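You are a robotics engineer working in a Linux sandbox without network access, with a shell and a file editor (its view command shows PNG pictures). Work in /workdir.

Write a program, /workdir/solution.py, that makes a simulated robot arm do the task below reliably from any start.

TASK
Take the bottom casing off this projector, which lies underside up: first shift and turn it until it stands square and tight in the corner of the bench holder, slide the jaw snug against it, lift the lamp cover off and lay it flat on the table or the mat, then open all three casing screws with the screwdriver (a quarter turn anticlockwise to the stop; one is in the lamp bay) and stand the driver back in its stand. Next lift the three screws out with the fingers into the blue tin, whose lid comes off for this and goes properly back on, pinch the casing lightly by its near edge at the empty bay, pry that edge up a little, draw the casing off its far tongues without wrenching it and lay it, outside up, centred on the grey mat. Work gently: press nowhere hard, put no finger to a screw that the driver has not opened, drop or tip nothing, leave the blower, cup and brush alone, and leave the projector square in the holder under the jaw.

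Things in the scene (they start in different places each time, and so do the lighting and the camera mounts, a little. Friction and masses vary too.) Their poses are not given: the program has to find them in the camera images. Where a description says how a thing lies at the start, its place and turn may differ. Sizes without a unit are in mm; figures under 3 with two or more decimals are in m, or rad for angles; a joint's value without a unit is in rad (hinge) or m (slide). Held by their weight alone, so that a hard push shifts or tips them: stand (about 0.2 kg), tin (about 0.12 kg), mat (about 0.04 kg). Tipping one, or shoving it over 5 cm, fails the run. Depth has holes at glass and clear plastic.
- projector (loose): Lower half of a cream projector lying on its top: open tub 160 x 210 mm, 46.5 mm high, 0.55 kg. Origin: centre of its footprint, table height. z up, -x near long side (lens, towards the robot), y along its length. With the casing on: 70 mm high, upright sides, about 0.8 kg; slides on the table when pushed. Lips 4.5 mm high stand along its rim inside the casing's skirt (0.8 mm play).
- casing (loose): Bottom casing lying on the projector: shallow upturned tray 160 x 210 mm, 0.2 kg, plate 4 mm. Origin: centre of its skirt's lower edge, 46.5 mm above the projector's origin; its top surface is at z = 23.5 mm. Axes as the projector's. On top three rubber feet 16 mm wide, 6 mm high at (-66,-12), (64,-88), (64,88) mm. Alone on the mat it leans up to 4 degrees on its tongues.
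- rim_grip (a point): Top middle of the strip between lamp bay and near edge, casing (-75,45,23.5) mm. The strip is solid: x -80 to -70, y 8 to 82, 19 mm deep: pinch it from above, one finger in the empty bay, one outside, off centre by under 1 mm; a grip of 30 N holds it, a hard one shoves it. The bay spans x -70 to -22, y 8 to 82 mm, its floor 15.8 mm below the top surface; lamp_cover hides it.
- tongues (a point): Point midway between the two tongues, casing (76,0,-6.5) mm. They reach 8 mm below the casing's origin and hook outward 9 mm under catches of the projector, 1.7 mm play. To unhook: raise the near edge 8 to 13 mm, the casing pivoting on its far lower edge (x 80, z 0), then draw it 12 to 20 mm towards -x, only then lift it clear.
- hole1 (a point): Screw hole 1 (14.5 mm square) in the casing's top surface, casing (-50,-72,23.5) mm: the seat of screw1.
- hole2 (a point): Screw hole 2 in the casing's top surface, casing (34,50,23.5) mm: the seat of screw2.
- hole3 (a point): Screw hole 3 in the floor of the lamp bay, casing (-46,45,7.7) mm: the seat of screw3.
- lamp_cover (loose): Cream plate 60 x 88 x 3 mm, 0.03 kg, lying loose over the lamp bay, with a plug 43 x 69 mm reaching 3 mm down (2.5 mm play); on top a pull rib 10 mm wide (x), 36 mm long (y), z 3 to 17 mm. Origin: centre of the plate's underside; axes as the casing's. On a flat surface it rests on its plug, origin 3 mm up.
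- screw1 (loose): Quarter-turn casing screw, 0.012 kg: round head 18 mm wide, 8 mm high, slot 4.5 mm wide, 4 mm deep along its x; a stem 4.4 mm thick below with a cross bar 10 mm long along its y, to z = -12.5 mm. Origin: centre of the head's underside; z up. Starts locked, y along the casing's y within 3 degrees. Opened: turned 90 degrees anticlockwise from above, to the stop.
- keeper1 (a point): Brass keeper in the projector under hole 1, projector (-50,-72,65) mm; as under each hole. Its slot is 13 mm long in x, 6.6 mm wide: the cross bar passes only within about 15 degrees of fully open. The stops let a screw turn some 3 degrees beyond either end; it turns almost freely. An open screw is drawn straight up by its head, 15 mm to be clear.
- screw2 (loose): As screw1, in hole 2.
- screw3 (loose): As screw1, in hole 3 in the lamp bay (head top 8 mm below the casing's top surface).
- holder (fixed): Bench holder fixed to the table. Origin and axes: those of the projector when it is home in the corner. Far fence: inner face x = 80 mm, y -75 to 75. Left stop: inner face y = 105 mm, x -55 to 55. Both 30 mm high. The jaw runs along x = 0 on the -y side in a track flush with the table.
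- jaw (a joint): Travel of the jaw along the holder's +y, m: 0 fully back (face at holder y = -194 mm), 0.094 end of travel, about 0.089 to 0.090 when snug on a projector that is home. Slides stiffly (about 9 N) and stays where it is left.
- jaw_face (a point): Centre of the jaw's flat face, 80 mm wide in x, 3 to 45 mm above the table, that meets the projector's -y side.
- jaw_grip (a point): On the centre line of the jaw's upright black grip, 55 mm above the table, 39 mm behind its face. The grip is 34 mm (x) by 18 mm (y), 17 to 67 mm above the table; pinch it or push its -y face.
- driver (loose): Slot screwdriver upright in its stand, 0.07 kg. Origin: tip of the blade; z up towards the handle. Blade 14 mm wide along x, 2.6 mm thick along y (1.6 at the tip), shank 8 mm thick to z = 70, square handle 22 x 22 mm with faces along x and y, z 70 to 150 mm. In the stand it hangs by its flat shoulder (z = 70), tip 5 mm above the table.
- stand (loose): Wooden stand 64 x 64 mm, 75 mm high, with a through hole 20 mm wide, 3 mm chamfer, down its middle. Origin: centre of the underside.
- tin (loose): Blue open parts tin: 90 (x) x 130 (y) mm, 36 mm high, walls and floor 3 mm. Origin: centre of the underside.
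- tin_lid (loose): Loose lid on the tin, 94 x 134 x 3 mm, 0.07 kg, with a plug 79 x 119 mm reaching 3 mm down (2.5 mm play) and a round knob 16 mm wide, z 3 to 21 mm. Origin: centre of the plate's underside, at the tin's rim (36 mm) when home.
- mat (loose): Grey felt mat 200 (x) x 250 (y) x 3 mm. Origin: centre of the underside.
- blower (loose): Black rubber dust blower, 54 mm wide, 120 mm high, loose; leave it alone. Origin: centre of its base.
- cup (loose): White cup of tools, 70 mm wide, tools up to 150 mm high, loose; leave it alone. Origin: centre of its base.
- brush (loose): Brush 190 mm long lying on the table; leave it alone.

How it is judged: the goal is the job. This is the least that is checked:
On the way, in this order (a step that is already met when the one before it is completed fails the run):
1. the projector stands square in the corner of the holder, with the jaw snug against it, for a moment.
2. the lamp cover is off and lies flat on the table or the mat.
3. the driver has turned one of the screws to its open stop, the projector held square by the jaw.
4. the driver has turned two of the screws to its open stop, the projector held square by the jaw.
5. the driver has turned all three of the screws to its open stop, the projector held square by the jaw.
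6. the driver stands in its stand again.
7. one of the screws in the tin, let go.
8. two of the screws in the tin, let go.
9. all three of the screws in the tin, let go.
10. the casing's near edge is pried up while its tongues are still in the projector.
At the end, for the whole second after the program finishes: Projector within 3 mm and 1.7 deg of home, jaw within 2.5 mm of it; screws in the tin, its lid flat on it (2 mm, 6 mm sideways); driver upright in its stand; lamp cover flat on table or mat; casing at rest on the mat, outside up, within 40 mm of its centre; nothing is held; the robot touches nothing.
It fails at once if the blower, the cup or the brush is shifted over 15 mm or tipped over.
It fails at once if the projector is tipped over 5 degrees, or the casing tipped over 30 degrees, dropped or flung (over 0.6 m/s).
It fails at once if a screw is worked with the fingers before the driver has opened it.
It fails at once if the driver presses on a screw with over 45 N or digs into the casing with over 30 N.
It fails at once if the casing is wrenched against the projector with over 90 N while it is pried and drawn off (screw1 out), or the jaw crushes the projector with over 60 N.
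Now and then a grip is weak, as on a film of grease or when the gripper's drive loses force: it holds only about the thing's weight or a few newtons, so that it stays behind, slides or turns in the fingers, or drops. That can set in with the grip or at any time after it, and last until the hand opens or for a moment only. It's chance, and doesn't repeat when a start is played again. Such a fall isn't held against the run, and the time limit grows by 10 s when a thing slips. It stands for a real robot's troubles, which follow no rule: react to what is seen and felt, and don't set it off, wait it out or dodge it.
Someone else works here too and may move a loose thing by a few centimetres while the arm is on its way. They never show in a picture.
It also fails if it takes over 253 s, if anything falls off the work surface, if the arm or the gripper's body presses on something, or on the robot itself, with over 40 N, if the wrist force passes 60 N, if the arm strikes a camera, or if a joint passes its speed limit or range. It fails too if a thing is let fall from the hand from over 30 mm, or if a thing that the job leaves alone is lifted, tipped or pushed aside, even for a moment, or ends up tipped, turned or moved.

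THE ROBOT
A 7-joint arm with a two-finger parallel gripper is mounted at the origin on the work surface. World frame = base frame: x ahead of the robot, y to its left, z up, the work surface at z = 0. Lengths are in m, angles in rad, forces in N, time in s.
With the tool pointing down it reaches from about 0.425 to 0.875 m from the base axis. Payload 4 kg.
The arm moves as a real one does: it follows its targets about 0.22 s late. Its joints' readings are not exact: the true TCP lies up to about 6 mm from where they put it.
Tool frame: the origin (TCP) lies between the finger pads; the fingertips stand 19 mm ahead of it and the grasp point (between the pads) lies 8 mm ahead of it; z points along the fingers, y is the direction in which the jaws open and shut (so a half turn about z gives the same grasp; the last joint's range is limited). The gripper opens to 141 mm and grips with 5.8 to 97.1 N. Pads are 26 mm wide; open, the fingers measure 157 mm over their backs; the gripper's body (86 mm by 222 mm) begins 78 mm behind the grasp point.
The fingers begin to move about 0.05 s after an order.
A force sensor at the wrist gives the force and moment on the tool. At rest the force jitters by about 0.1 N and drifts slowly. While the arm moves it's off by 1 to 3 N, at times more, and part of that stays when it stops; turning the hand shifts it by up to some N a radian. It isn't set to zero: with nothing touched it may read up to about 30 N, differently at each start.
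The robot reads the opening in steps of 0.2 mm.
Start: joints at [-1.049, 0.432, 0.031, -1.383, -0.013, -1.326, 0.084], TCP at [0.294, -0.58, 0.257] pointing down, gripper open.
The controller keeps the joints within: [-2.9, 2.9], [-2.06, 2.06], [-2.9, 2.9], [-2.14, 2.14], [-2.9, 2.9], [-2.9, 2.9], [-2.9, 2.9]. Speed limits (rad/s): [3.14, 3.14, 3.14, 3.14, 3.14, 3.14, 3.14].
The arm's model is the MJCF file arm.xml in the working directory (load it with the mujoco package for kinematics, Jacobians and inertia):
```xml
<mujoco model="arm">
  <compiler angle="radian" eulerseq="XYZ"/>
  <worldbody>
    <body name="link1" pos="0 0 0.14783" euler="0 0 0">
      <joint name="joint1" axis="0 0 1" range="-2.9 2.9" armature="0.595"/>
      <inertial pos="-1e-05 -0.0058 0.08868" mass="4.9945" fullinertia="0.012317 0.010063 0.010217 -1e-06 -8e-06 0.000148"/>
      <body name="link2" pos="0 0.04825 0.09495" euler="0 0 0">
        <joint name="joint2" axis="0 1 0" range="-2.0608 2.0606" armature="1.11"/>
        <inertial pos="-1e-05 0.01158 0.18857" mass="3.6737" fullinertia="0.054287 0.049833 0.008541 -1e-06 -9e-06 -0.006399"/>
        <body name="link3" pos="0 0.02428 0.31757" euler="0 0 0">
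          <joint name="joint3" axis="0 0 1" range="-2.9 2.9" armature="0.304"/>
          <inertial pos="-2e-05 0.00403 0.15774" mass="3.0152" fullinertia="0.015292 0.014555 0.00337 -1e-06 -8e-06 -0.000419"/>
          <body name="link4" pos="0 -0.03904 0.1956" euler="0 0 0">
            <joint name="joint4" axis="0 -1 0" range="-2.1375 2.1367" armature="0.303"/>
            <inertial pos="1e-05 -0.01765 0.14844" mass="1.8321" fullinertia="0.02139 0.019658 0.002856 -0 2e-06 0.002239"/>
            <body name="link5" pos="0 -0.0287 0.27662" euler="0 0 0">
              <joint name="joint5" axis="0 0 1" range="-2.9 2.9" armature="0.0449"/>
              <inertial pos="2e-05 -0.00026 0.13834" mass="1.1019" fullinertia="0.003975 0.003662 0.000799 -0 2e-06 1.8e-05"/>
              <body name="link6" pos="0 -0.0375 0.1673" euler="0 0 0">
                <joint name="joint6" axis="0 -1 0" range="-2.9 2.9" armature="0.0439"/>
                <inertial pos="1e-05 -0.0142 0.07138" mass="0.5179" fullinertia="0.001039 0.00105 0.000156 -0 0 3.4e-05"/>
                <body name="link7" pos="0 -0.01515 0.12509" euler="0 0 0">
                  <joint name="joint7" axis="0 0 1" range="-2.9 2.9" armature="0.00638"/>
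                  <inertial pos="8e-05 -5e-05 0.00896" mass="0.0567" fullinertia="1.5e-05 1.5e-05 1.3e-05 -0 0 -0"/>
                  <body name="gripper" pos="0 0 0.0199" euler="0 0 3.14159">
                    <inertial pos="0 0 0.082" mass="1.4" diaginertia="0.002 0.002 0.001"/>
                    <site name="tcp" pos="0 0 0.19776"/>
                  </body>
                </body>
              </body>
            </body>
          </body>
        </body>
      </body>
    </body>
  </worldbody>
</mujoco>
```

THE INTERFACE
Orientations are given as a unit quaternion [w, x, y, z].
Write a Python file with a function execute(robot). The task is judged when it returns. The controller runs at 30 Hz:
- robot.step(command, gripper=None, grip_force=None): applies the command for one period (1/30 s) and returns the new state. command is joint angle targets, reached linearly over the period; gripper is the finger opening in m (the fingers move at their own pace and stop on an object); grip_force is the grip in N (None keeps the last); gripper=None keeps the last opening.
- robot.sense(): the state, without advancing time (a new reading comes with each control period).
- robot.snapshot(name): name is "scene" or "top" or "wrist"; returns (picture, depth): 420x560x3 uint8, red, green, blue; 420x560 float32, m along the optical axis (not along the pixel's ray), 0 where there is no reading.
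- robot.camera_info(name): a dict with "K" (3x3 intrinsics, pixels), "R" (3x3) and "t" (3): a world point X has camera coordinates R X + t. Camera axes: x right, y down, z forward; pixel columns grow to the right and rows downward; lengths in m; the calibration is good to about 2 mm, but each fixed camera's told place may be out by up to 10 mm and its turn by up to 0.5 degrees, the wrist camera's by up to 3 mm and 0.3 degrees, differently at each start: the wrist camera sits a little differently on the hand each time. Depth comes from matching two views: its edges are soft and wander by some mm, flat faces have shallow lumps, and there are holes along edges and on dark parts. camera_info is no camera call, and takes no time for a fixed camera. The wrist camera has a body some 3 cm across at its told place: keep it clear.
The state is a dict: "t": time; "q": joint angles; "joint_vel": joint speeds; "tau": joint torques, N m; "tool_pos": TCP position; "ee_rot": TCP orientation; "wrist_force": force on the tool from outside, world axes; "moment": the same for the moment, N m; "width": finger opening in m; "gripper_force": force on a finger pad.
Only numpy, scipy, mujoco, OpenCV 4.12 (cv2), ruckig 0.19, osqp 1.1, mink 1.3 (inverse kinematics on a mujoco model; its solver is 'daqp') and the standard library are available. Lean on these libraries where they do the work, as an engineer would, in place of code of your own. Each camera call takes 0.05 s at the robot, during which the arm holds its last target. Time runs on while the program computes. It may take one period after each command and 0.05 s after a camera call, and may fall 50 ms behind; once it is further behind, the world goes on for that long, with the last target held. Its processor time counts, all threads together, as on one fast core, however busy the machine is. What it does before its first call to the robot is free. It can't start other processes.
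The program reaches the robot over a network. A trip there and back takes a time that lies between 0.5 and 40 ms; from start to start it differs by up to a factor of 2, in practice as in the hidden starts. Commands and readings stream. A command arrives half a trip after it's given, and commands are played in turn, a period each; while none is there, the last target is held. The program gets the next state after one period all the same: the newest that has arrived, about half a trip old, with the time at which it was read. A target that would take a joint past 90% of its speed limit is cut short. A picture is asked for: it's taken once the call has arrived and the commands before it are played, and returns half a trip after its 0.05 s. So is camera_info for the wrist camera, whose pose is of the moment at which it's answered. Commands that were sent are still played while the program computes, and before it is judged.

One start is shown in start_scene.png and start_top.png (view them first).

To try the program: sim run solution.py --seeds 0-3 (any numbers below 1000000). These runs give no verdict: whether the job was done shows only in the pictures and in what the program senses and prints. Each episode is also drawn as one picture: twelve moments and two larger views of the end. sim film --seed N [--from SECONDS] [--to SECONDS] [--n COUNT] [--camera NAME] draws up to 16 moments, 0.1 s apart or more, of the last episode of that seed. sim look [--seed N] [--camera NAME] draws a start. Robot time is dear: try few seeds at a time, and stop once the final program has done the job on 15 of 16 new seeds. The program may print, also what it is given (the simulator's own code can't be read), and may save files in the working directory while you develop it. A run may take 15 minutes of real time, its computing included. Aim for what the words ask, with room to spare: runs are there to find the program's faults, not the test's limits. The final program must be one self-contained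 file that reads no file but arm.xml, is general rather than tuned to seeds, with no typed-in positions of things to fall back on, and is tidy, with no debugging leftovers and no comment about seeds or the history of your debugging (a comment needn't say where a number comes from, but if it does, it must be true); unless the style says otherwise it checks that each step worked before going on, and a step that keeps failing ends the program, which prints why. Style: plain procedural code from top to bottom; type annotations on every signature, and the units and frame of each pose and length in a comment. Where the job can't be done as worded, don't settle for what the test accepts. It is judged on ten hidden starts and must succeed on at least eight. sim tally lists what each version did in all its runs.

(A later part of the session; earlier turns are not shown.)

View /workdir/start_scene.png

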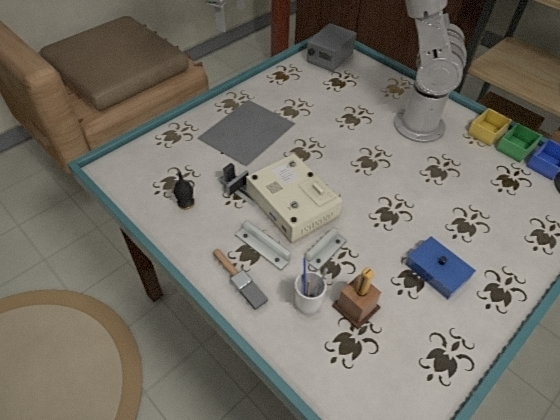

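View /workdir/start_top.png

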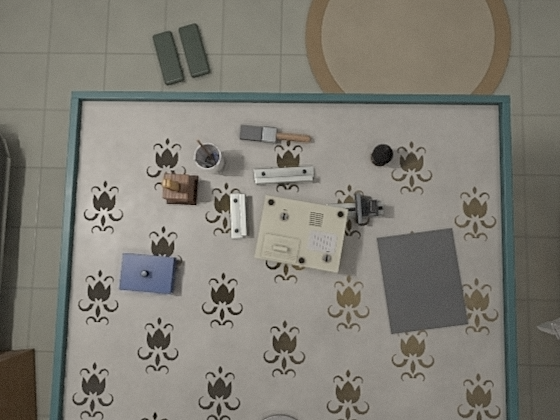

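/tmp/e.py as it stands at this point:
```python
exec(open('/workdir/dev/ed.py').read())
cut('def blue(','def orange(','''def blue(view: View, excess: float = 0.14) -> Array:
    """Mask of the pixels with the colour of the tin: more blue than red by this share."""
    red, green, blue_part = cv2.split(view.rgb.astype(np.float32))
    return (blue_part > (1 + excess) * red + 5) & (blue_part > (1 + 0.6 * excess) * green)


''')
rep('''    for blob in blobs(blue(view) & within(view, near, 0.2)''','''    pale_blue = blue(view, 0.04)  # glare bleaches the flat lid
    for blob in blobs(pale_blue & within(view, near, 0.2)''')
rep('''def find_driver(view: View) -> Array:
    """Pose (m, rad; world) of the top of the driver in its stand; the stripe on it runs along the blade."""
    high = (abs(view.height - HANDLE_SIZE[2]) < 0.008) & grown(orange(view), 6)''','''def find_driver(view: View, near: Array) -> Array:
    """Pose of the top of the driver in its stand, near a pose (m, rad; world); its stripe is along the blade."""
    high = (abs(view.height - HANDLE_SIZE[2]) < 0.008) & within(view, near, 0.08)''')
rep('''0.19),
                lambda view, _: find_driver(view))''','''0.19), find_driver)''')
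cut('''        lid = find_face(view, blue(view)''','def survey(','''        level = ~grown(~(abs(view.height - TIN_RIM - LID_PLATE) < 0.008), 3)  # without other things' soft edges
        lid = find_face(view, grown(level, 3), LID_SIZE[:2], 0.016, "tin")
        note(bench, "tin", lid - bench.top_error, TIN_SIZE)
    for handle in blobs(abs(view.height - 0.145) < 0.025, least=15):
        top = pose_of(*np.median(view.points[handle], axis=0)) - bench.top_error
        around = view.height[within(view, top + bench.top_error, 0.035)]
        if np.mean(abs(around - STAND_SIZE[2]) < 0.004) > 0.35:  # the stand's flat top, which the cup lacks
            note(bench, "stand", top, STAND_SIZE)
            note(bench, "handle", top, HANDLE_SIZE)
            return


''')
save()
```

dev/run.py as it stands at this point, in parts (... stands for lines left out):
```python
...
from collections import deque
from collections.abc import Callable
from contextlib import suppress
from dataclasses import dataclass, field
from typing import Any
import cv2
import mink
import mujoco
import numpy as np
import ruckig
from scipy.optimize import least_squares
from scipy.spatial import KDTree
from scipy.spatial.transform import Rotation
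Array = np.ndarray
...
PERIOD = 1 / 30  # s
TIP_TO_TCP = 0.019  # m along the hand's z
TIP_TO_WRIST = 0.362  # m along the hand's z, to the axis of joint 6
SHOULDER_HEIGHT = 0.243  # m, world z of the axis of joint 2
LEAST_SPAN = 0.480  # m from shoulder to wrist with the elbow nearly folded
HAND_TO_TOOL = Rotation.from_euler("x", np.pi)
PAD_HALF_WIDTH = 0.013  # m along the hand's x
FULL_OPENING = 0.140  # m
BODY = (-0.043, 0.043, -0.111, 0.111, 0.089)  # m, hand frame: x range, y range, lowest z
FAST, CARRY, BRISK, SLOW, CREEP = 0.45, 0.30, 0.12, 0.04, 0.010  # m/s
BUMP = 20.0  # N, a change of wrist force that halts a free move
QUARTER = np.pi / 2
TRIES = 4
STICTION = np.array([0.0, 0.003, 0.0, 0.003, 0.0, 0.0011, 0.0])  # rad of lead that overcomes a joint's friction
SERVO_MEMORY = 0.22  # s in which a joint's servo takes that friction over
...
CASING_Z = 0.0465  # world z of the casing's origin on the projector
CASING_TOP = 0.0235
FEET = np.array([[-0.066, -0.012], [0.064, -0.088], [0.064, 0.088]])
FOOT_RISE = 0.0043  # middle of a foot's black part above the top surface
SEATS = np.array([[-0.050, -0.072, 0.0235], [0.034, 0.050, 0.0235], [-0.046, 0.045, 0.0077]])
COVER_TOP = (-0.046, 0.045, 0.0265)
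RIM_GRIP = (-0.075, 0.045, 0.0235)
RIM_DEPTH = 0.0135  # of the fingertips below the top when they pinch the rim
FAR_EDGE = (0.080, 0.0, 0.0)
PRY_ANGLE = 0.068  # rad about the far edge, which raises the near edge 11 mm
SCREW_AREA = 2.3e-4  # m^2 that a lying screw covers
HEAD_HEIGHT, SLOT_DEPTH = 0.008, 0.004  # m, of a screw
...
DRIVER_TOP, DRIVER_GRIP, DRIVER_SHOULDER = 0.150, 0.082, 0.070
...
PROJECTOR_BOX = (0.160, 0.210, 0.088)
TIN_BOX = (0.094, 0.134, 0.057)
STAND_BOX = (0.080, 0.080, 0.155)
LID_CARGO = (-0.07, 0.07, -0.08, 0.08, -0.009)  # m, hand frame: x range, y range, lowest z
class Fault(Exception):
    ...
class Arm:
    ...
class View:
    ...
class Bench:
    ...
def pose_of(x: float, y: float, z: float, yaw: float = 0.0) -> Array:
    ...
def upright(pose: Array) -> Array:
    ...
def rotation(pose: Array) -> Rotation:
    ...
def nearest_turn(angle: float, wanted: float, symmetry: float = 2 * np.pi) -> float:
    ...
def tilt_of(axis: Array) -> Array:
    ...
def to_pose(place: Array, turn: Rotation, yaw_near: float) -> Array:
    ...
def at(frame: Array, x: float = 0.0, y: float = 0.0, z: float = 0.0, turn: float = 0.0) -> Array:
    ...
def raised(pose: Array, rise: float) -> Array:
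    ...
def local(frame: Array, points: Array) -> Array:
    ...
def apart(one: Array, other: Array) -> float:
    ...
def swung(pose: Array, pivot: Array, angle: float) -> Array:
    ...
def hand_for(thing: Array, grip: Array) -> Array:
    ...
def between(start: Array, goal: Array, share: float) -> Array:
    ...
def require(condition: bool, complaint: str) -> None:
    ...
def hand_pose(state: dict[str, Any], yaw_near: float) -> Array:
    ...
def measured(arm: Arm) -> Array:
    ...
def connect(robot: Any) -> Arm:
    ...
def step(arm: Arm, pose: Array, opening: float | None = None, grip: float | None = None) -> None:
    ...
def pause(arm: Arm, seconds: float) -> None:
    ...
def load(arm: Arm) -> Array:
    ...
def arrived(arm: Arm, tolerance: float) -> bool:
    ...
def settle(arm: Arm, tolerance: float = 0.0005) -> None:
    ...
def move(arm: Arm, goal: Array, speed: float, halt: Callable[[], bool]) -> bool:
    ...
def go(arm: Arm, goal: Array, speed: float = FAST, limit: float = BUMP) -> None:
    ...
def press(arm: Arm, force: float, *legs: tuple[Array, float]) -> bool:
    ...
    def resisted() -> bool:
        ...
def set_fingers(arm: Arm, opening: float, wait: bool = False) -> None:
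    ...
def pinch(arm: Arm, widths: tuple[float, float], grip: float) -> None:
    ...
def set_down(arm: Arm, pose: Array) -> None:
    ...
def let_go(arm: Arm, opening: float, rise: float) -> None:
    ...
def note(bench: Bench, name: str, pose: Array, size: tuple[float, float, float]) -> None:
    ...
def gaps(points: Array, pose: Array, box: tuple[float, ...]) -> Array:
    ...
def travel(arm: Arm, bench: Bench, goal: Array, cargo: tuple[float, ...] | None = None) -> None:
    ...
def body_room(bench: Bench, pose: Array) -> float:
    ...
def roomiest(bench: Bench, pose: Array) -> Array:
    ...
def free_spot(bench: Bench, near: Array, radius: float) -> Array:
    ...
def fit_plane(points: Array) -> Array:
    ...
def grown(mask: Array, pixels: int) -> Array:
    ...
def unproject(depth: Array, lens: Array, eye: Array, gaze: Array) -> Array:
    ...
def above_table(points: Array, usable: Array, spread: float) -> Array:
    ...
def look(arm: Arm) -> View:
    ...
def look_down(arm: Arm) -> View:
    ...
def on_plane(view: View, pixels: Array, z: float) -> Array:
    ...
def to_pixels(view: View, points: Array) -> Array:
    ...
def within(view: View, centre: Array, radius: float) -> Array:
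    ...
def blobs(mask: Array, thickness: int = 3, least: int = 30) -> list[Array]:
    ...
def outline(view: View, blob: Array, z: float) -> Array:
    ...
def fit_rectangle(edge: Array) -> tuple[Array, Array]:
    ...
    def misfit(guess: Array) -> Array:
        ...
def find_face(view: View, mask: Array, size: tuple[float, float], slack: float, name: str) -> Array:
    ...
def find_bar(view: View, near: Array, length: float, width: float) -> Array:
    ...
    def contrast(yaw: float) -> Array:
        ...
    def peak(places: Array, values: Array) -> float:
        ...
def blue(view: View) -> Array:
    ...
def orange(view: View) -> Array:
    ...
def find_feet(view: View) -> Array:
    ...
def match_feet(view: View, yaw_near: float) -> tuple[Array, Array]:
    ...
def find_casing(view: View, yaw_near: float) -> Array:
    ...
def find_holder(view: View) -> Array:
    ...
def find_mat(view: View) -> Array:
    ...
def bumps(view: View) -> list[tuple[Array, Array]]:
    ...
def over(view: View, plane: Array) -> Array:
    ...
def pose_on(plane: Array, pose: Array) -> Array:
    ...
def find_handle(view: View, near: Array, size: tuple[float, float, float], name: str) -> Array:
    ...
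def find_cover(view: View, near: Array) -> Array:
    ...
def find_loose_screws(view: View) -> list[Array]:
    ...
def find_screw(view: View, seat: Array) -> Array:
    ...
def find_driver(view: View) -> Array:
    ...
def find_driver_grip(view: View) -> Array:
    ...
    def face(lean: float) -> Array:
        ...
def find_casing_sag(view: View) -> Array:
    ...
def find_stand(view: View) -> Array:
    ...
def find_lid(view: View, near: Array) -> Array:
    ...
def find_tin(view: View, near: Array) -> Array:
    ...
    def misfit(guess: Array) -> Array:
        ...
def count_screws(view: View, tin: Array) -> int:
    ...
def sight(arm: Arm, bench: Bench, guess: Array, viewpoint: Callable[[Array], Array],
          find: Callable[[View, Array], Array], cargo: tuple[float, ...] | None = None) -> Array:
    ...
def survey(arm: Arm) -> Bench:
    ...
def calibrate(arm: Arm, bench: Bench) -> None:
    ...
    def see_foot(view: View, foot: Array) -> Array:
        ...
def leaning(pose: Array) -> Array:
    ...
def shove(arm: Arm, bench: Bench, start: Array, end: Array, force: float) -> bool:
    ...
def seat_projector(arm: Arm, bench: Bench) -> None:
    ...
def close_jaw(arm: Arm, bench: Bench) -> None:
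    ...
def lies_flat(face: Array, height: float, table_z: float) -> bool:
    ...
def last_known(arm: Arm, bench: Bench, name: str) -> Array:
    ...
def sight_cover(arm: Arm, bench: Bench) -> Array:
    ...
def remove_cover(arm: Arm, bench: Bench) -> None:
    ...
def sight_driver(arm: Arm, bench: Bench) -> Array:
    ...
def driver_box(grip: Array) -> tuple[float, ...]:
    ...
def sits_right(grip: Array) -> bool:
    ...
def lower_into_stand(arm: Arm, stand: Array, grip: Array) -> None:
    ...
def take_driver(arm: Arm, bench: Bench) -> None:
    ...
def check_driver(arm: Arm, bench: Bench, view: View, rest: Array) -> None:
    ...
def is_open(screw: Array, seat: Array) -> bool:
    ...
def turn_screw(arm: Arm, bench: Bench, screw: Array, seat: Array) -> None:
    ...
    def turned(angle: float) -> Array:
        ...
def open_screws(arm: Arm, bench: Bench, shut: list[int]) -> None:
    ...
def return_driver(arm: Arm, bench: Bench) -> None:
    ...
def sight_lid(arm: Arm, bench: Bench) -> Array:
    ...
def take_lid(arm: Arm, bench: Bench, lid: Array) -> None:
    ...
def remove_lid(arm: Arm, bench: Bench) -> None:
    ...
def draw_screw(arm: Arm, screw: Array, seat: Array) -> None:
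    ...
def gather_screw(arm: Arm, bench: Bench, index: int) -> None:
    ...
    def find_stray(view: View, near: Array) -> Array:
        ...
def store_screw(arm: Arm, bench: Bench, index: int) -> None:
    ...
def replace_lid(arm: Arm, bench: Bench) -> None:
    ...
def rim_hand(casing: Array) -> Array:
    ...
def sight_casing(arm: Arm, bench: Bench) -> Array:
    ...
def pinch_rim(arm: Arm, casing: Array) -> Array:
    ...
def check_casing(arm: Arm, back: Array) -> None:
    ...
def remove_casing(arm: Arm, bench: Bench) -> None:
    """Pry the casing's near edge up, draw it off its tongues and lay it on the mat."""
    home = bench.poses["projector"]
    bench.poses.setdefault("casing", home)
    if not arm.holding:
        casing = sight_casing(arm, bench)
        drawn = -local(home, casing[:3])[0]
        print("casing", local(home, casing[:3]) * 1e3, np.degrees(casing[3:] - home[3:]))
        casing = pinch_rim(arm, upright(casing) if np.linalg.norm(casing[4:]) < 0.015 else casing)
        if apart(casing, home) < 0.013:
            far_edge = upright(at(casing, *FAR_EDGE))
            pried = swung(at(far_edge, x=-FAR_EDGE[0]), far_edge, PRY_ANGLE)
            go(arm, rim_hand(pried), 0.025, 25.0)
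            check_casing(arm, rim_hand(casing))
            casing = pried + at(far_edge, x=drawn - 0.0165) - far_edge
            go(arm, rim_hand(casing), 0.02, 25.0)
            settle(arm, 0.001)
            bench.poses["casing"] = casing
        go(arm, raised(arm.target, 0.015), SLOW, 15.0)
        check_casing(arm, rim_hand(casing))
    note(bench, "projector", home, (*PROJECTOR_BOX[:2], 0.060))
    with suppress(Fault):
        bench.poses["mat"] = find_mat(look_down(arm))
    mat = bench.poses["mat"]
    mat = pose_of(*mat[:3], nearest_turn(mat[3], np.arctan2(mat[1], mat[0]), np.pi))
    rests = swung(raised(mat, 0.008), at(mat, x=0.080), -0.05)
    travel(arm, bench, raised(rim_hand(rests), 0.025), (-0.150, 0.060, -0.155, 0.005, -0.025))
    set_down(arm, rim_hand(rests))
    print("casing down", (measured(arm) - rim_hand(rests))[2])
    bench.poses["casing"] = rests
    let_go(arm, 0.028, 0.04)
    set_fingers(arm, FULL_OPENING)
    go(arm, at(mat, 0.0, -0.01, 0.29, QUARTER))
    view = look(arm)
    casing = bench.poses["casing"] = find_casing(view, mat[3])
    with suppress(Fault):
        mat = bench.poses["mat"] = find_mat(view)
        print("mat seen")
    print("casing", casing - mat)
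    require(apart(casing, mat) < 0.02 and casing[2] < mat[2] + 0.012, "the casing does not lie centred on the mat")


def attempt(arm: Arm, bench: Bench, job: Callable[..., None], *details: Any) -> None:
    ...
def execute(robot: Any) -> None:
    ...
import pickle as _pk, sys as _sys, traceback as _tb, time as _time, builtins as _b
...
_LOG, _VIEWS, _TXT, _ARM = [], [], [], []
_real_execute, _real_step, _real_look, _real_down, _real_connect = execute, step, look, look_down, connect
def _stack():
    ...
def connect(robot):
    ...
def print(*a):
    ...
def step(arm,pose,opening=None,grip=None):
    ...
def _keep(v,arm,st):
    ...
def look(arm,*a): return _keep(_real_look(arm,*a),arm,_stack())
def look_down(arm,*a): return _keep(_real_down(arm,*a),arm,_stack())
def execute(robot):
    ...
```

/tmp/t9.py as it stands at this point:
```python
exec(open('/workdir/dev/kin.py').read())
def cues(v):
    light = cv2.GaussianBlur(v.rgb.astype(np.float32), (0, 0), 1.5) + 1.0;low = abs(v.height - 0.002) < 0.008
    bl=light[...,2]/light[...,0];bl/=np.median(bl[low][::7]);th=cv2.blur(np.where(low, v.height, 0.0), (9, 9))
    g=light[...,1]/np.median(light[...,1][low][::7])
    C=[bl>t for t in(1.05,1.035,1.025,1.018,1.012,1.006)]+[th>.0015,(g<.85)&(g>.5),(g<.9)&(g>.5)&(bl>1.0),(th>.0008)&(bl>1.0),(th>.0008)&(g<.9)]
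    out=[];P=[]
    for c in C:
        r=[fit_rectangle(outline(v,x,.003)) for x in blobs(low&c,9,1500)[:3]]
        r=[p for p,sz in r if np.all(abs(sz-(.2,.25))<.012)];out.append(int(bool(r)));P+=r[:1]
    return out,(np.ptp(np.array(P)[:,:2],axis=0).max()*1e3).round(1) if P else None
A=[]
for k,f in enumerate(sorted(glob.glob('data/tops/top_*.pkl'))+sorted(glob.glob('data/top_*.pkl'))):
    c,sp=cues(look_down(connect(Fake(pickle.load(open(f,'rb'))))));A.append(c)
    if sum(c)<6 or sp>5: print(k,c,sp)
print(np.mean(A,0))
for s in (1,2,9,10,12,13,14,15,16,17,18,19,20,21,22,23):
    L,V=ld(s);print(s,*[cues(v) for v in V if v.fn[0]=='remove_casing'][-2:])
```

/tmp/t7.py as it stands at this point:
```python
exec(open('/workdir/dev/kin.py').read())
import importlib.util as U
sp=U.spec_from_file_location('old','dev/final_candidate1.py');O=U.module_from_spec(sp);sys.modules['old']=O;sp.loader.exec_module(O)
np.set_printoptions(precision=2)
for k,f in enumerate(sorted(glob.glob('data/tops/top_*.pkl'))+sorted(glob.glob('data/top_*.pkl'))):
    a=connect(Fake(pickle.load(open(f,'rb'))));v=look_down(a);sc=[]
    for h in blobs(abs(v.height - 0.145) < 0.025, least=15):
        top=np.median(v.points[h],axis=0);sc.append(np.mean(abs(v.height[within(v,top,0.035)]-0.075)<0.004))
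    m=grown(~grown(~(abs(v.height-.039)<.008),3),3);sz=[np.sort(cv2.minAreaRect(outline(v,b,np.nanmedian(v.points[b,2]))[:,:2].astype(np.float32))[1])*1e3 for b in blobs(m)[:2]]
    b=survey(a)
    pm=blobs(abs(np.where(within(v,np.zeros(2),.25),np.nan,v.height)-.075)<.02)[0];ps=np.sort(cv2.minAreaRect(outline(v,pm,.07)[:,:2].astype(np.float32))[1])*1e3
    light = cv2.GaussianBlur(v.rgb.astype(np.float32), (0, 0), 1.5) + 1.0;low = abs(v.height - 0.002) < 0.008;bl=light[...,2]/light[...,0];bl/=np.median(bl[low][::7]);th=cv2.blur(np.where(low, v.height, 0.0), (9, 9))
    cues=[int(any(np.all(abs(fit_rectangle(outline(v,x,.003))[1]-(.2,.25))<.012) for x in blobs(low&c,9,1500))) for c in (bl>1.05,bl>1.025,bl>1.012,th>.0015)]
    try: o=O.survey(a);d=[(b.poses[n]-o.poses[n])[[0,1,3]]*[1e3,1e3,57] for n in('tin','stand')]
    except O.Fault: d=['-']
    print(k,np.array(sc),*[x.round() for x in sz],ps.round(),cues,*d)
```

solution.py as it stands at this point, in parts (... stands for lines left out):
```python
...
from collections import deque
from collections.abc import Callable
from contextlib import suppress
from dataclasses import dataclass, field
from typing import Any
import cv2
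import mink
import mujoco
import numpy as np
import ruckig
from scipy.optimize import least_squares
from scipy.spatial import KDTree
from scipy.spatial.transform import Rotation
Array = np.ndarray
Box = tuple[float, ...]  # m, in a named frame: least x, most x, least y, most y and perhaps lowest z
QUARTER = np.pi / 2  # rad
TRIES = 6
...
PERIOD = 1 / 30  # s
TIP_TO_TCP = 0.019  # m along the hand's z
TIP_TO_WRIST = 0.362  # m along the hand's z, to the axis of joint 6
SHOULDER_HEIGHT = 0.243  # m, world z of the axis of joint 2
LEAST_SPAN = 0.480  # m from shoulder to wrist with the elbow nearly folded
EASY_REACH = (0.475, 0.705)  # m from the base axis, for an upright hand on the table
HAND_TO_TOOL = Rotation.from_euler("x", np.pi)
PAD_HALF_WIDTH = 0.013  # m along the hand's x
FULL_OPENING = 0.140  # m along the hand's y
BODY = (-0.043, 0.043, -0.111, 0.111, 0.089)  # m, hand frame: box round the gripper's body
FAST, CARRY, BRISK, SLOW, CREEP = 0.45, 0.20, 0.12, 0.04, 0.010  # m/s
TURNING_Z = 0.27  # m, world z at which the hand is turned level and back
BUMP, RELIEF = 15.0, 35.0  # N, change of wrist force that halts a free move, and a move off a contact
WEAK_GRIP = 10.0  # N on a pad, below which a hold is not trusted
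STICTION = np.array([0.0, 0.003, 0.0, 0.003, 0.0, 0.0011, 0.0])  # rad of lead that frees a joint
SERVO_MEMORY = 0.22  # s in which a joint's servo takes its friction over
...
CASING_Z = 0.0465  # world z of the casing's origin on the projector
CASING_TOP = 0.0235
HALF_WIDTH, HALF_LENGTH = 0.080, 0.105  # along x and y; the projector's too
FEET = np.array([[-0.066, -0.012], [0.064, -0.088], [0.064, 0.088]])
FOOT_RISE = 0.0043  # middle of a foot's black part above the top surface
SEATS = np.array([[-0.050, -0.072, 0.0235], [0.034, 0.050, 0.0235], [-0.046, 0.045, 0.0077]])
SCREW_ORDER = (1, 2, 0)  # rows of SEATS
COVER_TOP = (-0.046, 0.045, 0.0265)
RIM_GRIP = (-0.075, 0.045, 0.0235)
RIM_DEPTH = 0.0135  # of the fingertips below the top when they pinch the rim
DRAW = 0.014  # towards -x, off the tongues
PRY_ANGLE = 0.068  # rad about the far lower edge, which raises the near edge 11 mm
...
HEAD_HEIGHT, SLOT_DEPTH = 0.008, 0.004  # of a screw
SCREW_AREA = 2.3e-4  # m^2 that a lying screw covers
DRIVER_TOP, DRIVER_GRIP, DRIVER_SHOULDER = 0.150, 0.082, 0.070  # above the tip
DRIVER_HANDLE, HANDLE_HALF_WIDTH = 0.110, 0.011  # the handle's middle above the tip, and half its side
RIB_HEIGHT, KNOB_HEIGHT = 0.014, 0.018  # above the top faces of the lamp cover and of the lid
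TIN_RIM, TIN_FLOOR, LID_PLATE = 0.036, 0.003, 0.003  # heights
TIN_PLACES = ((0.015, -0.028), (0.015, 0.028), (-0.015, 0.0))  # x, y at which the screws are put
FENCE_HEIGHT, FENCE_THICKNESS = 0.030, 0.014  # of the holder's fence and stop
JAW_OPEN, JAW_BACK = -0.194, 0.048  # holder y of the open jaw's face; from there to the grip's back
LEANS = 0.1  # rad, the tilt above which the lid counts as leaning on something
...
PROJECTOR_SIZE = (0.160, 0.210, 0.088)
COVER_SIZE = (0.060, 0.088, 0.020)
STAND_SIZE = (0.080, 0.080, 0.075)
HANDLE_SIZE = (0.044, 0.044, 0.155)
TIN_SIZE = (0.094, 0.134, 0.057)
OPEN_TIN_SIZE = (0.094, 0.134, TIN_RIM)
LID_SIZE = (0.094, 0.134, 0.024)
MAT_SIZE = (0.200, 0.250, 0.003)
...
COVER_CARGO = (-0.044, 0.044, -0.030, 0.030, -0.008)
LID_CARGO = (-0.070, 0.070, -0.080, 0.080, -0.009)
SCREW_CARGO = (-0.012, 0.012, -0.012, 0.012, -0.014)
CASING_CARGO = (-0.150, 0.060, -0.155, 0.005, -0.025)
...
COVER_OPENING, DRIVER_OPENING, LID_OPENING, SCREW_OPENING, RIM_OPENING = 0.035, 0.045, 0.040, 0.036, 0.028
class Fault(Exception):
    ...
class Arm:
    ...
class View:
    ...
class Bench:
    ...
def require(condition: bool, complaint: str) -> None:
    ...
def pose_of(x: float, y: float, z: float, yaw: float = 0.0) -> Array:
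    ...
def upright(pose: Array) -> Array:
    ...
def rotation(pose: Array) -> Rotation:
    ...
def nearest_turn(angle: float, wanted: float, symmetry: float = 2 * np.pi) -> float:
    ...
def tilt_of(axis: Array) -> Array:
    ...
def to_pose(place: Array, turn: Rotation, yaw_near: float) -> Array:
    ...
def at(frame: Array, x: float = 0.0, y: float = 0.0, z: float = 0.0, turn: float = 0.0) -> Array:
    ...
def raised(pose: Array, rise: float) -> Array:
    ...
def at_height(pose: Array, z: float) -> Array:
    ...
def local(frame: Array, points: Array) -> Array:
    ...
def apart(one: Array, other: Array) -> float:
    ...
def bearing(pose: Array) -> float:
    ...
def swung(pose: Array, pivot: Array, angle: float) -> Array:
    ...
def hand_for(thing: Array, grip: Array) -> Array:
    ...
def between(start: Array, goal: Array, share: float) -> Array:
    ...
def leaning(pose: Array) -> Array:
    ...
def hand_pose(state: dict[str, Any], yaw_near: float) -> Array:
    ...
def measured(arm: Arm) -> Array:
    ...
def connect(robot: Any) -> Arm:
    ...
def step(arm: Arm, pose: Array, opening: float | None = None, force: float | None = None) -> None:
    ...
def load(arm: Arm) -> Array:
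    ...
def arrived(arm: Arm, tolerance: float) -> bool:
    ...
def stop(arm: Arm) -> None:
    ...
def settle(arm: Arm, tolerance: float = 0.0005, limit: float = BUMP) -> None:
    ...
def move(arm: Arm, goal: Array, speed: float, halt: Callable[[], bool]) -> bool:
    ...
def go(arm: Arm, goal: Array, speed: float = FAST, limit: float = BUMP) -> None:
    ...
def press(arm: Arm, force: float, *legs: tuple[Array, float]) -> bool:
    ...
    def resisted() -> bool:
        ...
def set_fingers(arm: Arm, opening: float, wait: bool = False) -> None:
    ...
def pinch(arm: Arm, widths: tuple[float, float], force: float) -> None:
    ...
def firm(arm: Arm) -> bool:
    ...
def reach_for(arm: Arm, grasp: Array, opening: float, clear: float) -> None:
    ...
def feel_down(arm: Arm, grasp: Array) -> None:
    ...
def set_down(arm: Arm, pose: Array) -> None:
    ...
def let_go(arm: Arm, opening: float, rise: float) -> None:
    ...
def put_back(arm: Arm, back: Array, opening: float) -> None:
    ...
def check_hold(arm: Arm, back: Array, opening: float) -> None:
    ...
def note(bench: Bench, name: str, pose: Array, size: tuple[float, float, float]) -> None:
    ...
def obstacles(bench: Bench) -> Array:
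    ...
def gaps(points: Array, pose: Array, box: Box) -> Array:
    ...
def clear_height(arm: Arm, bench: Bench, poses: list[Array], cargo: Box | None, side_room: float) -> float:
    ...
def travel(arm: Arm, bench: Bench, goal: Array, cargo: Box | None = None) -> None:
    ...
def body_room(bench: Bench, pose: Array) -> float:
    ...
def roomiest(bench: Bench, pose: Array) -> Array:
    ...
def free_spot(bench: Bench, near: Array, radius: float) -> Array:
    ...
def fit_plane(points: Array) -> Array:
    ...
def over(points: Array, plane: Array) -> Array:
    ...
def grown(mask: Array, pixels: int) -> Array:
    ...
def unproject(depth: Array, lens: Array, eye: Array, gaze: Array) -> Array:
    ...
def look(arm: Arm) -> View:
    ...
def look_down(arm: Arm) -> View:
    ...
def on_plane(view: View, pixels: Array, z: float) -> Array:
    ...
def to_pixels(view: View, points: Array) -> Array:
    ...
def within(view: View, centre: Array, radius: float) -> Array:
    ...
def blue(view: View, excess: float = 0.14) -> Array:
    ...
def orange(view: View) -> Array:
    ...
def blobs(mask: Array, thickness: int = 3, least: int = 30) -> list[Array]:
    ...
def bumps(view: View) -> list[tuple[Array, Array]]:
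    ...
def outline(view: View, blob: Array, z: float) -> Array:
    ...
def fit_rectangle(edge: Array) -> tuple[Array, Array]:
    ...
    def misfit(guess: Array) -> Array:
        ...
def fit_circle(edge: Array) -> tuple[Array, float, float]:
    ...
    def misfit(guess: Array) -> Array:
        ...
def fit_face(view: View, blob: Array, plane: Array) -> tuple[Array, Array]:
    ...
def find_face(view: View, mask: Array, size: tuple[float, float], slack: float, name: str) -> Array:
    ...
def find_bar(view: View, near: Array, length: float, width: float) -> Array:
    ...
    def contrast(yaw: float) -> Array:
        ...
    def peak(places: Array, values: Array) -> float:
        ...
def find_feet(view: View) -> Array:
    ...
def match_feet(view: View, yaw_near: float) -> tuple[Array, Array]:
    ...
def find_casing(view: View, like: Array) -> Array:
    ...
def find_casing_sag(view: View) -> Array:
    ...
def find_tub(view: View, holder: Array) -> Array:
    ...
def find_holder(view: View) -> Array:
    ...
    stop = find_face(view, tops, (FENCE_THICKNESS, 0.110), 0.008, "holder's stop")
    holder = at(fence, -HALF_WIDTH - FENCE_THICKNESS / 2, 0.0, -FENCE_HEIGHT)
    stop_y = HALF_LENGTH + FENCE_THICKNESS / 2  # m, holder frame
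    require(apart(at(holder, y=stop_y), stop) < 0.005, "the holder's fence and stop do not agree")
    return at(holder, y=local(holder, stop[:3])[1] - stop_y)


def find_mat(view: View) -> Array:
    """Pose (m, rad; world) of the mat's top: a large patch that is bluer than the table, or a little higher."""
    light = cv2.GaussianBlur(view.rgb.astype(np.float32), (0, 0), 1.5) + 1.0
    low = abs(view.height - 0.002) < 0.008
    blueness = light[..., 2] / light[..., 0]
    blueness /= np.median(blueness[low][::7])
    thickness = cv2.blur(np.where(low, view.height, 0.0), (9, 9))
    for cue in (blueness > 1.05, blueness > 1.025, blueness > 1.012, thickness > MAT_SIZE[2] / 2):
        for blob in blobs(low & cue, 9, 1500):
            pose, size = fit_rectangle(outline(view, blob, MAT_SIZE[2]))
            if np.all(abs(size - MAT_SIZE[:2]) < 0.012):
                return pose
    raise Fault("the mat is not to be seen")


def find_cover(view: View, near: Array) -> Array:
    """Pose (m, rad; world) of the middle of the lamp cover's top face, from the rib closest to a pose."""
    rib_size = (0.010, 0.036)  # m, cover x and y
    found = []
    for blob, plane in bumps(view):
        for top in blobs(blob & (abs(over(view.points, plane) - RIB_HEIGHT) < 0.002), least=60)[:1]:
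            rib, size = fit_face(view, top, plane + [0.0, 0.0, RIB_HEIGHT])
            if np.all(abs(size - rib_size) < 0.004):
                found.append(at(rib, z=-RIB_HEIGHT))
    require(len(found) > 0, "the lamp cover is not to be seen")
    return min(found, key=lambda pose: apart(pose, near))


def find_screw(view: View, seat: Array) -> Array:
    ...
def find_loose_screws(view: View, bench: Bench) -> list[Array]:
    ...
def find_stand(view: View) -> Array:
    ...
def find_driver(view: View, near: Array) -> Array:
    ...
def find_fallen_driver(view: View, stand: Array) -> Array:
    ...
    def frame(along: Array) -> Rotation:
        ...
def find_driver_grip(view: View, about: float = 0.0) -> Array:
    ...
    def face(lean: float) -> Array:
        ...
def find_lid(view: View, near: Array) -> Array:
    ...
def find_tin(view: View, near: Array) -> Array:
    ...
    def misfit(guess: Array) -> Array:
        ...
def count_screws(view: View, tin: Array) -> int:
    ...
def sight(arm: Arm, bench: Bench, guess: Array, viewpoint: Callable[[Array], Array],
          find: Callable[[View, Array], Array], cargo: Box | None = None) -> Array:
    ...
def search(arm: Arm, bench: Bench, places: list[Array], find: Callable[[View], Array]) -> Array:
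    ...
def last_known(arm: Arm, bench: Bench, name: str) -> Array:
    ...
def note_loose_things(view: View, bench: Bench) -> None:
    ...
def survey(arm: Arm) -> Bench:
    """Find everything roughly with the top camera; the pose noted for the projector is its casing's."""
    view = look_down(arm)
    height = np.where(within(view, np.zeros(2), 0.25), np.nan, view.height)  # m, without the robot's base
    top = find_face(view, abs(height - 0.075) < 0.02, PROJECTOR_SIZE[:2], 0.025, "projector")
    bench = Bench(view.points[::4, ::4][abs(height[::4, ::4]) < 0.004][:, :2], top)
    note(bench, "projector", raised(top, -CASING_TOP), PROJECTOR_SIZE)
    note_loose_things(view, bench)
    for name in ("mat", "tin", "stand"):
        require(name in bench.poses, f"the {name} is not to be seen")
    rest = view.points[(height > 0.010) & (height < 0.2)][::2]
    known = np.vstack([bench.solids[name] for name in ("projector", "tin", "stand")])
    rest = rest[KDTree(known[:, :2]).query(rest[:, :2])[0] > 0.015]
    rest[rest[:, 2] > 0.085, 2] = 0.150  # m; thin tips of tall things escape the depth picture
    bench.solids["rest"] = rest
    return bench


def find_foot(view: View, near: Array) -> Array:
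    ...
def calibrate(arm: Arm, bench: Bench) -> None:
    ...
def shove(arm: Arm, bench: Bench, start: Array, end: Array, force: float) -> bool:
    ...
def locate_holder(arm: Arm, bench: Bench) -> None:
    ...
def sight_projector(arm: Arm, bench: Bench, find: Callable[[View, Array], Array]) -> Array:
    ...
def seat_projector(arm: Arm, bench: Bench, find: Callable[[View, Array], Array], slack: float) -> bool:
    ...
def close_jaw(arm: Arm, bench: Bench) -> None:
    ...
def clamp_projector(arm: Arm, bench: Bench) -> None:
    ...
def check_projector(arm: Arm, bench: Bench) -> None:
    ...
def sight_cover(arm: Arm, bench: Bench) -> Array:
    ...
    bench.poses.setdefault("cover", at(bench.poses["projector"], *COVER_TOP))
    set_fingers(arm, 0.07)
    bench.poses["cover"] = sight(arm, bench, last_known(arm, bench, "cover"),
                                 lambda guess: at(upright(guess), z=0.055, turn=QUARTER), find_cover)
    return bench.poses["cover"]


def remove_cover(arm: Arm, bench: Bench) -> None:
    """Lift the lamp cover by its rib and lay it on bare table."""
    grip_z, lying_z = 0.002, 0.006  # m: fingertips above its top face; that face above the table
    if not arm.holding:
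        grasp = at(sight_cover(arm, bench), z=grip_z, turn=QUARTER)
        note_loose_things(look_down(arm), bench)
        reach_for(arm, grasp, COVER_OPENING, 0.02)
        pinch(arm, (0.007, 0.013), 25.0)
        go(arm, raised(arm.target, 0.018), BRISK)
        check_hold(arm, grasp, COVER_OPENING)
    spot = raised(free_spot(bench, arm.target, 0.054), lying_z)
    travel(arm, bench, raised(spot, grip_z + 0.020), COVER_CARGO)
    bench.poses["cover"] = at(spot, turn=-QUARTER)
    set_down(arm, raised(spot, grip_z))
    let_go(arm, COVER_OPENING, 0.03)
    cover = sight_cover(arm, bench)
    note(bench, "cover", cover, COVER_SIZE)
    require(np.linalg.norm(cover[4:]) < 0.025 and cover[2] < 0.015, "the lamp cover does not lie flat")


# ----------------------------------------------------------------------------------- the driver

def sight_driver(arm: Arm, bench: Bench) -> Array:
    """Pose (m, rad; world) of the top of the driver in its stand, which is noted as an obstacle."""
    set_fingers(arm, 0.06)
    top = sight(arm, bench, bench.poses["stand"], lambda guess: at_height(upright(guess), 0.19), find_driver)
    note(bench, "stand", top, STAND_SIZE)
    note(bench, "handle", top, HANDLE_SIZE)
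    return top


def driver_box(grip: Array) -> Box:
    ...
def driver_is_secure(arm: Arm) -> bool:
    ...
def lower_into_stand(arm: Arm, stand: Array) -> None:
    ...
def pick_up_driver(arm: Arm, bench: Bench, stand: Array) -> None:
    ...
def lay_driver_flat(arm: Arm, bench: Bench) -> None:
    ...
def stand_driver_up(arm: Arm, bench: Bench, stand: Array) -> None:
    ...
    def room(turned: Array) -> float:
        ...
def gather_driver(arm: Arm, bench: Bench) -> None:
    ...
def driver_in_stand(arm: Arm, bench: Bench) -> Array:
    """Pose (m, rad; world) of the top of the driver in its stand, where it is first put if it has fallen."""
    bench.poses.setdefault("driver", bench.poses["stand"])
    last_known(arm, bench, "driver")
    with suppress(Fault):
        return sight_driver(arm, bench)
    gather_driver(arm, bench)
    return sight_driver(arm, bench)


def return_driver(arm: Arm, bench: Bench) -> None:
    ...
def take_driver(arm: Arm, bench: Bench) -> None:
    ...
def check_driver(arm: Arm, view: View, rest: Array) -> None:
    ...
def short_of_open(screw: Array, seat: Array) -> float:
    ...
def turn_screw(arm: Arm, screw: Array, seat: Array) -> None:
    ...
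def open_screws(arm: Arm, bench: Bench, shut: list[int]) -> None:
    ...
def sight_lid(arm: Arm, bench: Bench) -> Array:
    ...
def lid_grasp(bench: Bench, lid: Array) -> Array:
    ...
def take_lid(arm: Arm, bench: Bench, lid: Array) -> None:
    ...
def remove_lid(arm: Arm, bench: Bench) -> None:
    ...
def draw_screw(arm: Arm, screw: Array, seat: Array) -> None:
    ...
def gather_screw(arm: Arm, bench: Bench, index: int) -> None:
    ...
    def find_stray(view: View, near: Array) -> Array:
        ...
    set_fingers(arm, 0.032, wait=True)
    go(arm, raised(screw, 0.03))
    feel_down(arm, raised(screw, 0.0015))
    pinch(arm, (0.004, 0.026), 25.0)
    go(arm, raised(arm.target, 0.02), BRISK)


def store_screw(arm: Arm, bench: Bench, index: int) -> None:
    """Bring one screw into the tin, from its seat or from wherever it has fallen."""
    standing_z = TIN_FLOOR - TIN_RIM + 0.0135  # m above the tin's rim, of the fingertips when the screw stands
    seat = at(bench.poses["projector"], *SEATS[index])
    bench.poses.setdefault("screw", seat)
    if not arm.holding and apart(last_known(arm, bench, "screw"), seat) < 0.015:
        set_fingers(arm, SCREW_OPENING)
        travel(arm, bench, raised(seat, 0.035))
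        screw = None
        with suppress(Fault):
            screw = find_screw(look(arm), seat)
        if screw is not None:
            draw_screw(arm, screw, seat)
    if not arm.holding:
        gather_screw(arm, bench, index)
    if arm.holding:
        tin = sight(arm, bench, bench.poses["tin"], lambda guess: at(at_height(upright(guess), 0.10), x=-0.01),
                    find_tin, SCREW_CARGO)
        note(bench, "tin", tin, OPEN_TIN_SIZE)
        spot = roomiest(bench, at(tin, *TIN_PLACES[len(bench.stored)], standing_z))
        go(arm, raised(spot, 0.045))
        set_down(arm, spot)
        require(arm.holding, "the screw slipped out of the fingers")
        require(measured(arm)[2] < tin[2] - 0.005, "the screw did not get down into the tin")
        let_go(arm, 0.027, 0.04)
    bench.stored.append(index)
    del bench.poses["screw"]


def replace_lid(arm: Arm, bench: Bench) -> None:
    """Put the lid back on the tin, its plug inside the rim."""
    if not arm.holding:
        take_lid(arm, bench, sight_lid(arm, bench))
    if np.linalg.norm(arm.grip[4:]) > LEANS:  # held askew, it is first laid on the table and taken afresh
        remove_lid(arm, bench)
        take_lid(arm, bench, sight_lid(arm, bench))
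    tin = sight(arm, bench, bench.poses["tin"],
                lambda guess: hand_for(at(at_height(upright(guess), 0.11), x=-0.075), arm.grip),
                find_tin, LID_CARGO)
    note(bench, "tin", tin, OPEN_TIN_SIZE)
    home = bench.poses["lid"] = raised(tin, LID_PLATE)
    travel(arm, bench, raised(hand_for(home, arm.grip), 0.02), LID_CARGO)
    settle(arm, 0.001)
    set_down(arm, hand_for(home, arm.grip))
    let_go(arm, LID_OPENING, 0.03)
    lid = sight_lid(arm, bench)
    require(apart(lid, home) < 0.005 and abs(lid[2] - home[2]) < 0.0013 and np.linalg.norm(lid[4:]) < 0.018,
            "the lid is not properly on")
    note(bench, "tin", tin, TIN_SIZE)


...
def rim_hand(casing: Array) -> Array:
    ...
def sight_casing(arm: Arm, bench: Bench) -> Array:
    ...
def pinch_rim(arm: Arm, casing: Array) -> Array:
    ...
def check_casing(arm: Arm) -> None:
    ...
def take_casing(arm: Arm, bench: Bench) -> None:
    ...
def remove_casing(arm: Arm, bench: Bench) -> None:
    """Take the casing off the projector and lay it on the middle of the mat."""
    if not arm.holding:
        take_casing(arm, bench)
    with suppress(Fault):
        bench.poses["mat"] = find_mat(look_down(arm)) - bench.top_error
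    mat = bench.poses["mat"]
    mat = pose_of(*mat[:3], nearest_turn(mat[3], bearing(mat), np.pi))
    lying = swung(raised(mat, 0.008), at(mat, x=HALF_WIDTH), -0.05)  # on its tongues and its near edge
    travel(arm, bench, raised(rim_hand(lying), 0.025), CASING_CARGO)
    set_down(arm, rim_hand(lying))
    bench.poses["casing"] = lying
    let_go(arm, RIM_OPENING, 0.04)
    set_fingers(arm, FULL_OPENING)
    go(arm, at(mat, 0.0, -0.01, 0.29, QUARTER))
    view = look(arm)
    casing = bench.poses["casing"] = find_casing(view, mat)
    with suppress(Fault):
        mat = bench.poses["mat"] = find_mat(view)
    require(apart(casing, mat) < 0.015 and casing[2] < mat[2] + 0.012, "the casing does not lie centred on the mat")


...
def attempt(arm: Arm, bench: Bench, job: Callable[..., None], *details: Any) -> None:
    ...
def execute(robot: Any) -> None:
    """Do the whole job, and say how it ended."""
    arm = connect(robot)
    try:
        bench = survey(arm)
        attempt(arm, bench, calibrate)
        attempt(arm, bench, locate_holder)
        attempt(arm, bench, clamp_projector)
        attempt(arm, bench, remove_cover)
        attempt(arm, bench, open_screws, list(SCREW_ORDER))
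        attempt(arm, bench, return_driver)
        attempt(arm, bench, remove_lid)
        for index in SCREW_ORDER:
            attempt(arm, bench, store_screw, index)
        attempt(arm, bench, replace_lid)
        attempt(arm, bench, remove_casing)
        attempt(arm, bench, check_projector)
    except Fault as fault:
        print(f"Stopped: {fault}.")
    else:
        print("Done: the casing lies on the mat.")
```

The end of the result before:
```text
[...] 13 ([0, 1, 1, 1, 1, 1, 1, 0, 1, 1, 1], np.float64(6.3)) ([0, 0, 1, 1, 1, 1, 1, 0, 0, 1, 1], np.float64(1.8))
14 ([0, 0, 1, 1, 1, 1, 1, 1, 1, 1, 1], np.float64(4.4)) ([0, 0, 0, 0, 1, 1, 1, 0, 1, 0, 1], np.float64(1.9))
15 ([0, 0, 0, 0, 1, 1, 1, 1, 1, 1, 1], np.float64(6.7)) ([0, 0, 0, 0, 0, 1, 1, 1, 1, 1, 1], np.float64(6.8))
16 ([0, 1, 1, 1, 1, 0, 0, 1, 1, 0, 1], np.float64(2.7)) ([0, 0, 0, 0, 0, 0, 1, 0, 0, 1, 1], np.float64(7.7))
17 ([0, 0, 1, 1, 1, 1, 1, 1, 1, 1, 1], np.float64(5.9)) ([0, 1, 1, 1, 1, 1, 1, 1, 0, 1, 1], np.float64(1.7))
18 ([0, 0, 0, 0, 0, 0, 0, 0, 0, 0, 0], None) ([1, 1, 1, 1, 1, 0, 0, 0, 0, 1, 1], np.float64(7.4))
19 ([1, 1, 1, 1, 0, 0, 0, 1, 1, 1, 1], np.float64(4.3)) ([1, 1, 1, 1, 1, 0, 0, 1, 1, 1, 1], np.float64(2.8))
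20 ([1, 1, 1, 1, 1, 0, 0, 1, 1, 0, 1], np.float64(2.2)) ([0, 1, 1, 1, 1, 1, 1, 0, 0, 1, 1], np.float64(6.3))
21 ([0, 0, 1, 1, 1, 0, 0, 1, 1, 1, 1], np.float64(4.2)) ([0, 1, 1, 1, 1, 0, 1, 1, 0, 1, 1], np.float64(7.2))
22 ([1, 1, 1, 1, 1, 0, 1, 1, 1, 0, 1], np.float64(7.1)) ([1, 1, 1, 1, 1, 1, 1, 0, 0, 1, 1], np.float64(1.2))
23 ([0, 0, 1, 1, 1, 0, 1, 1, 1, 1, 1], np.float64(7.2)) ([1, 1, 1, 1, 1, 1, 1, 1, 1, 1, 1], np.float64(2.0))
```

```bash
cd /workdir && cat > /tmp/e.py <<'E'
exec(open('/workdir/dev/ed.py').read())
cut('def find_mat(','def find_cover(','''def find_mat(view: View) -> Array:
    """Pose (m, rad; world) of the mat's top: a patch of its size, bluer, darker or higher than the table."""
    light = cv2.GaussianBlur(view.rgb.astype(np.float32), (0, 0), 1.5) + 1.0
    low = abs(view.height - 0.002) < 0.008
    blueness, brightness = (cue / np.median(cue[low][::7]) for cue in (light[..., 2] / light[..., 0], light[..., 1]))
    thickness = cv2.blur(np.where(low, view.height, 0.0), (9, 9))  # m
    darker = (brightness > 0.5) & (brightness < 0.9)
    for cue in (blueness > 1.025, blueness > 1.012, (thickness > 0.0008) & (brightness < 0.9), blueness > 1.05,
                darker & (blueness > 1.0), thickness > 0.0015, (thickness > 0.0008) & (blueness > 1.0)):
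        for blob in blobs(low & cue, 9, 1500)[:3]:
            pose, size = fit_rectangle(outline(view, blob, MAT_SIZE[2]))
            if np.all(abs(size - MAT_SIZE[:2]) < 0.012):
                return pose
    raise Fault("the mat is not to be seen")


''')
rep('''    for name in ("mat", "tin", "stand"):
        require(name in bench.poses, f"the {name} is not to be seen")
''','''    for name in ("mat", "tin", "stand"):
        for _ in range(TRIES):
            if name not in bench.poses:
                note_loose_things(look_down(arm), bench)
        require(name in bench.poses, f"the {name} is not to be seen")
''')
rep('apart(casing, mat) < 0.015 and','apart(casing, mat) < 0.02 and')
save()
E
python /tmp/e.py; awk 'length>118{print FNR": "length}' solution.py; cat > /tmp/t9.py <<'E'
exec(open('/workdir/dev/kin.py').read())
import importlib.util as U
sp=U.spec_from_file_location('old','dev/final_candidate1.py');O=U.module_from_spec(sp);sys.modules['old']=O;sp.loader.exec_module(O)
n=0
for f in sorted(glob.glob('data/tops/top_*.pkl'))+sorted(glob.glob('data/top_*.pkl')):
    b=survey(connect(Fake(pickle.load(open(f,'rb')))));free_spot(b,b.poses['tin'],0.082);n+=1
print(n,'surveys ok')
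D={'lid':[],'drv':[],'tin':[],'loose':[]}
for s in list(range(24)):
    L,V=ld(s)
    for v in V:
        for k,new,old,c in(('lid',lambda:find_lid(v,v.hand),lambda:O.find_lid(v,v.hand),v.fn[:2]==['sight','sight_lid']),('drv',lambda:find_driver(v,v.hand),lambda:O.find_driver(v),v.fn[:2]==['sight','sight_driver']),('tin',lambda:find_tin(v,v.hand),lambda:O.find_tin(v,v.hand),v.fn[0]=='sight' and v.fn[1] in('store_screw','replace_lid'))):
            if not c: continue
            try: a=new()
            except Fault: a=None
            try: b=old()
            except O.Fault: b=None
            if (a is None)!=(b is None): print(s,v.t,k,a,b)
            elif a is not None: D[k].append(abs(a-b))
        if v.fn[0]=='remove_cover':
            b=Bench(None,None);note_loose_things(v,b)
            if len(b.poses)<4: print(s,'mid-run top sees only',list(b.poses))
for k in('lid','drv','tin'): print(k,len(D[k]),np.max(D[k],0))
E
python /tmp/t9.py
```

```text
57 surveys ok
2 mid-run top sees only ['mat', 'stand', 'handle']
10 mid-run top sees only ['mat']
12 mid-run top sees only ['mat']
13 mid-run top sees only ['mat', 'stand', 'handle']
16 mid-run top sees only ['mat', 'stand', 'handle']
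20 mid-run top sees only ['mat', 'tin']
23 mid-run top sees only ['mat', 'stand', 'handle']
lid 97 [0.0001 0.0002 0.     0.0023 0.0008 0.0021]
drv 57 [0.     0.0001 0.     0.0017 0.     0.    ]
tin 95 [0.0002 0.0003 0.0003 0.0057 0.     0.    ]
```

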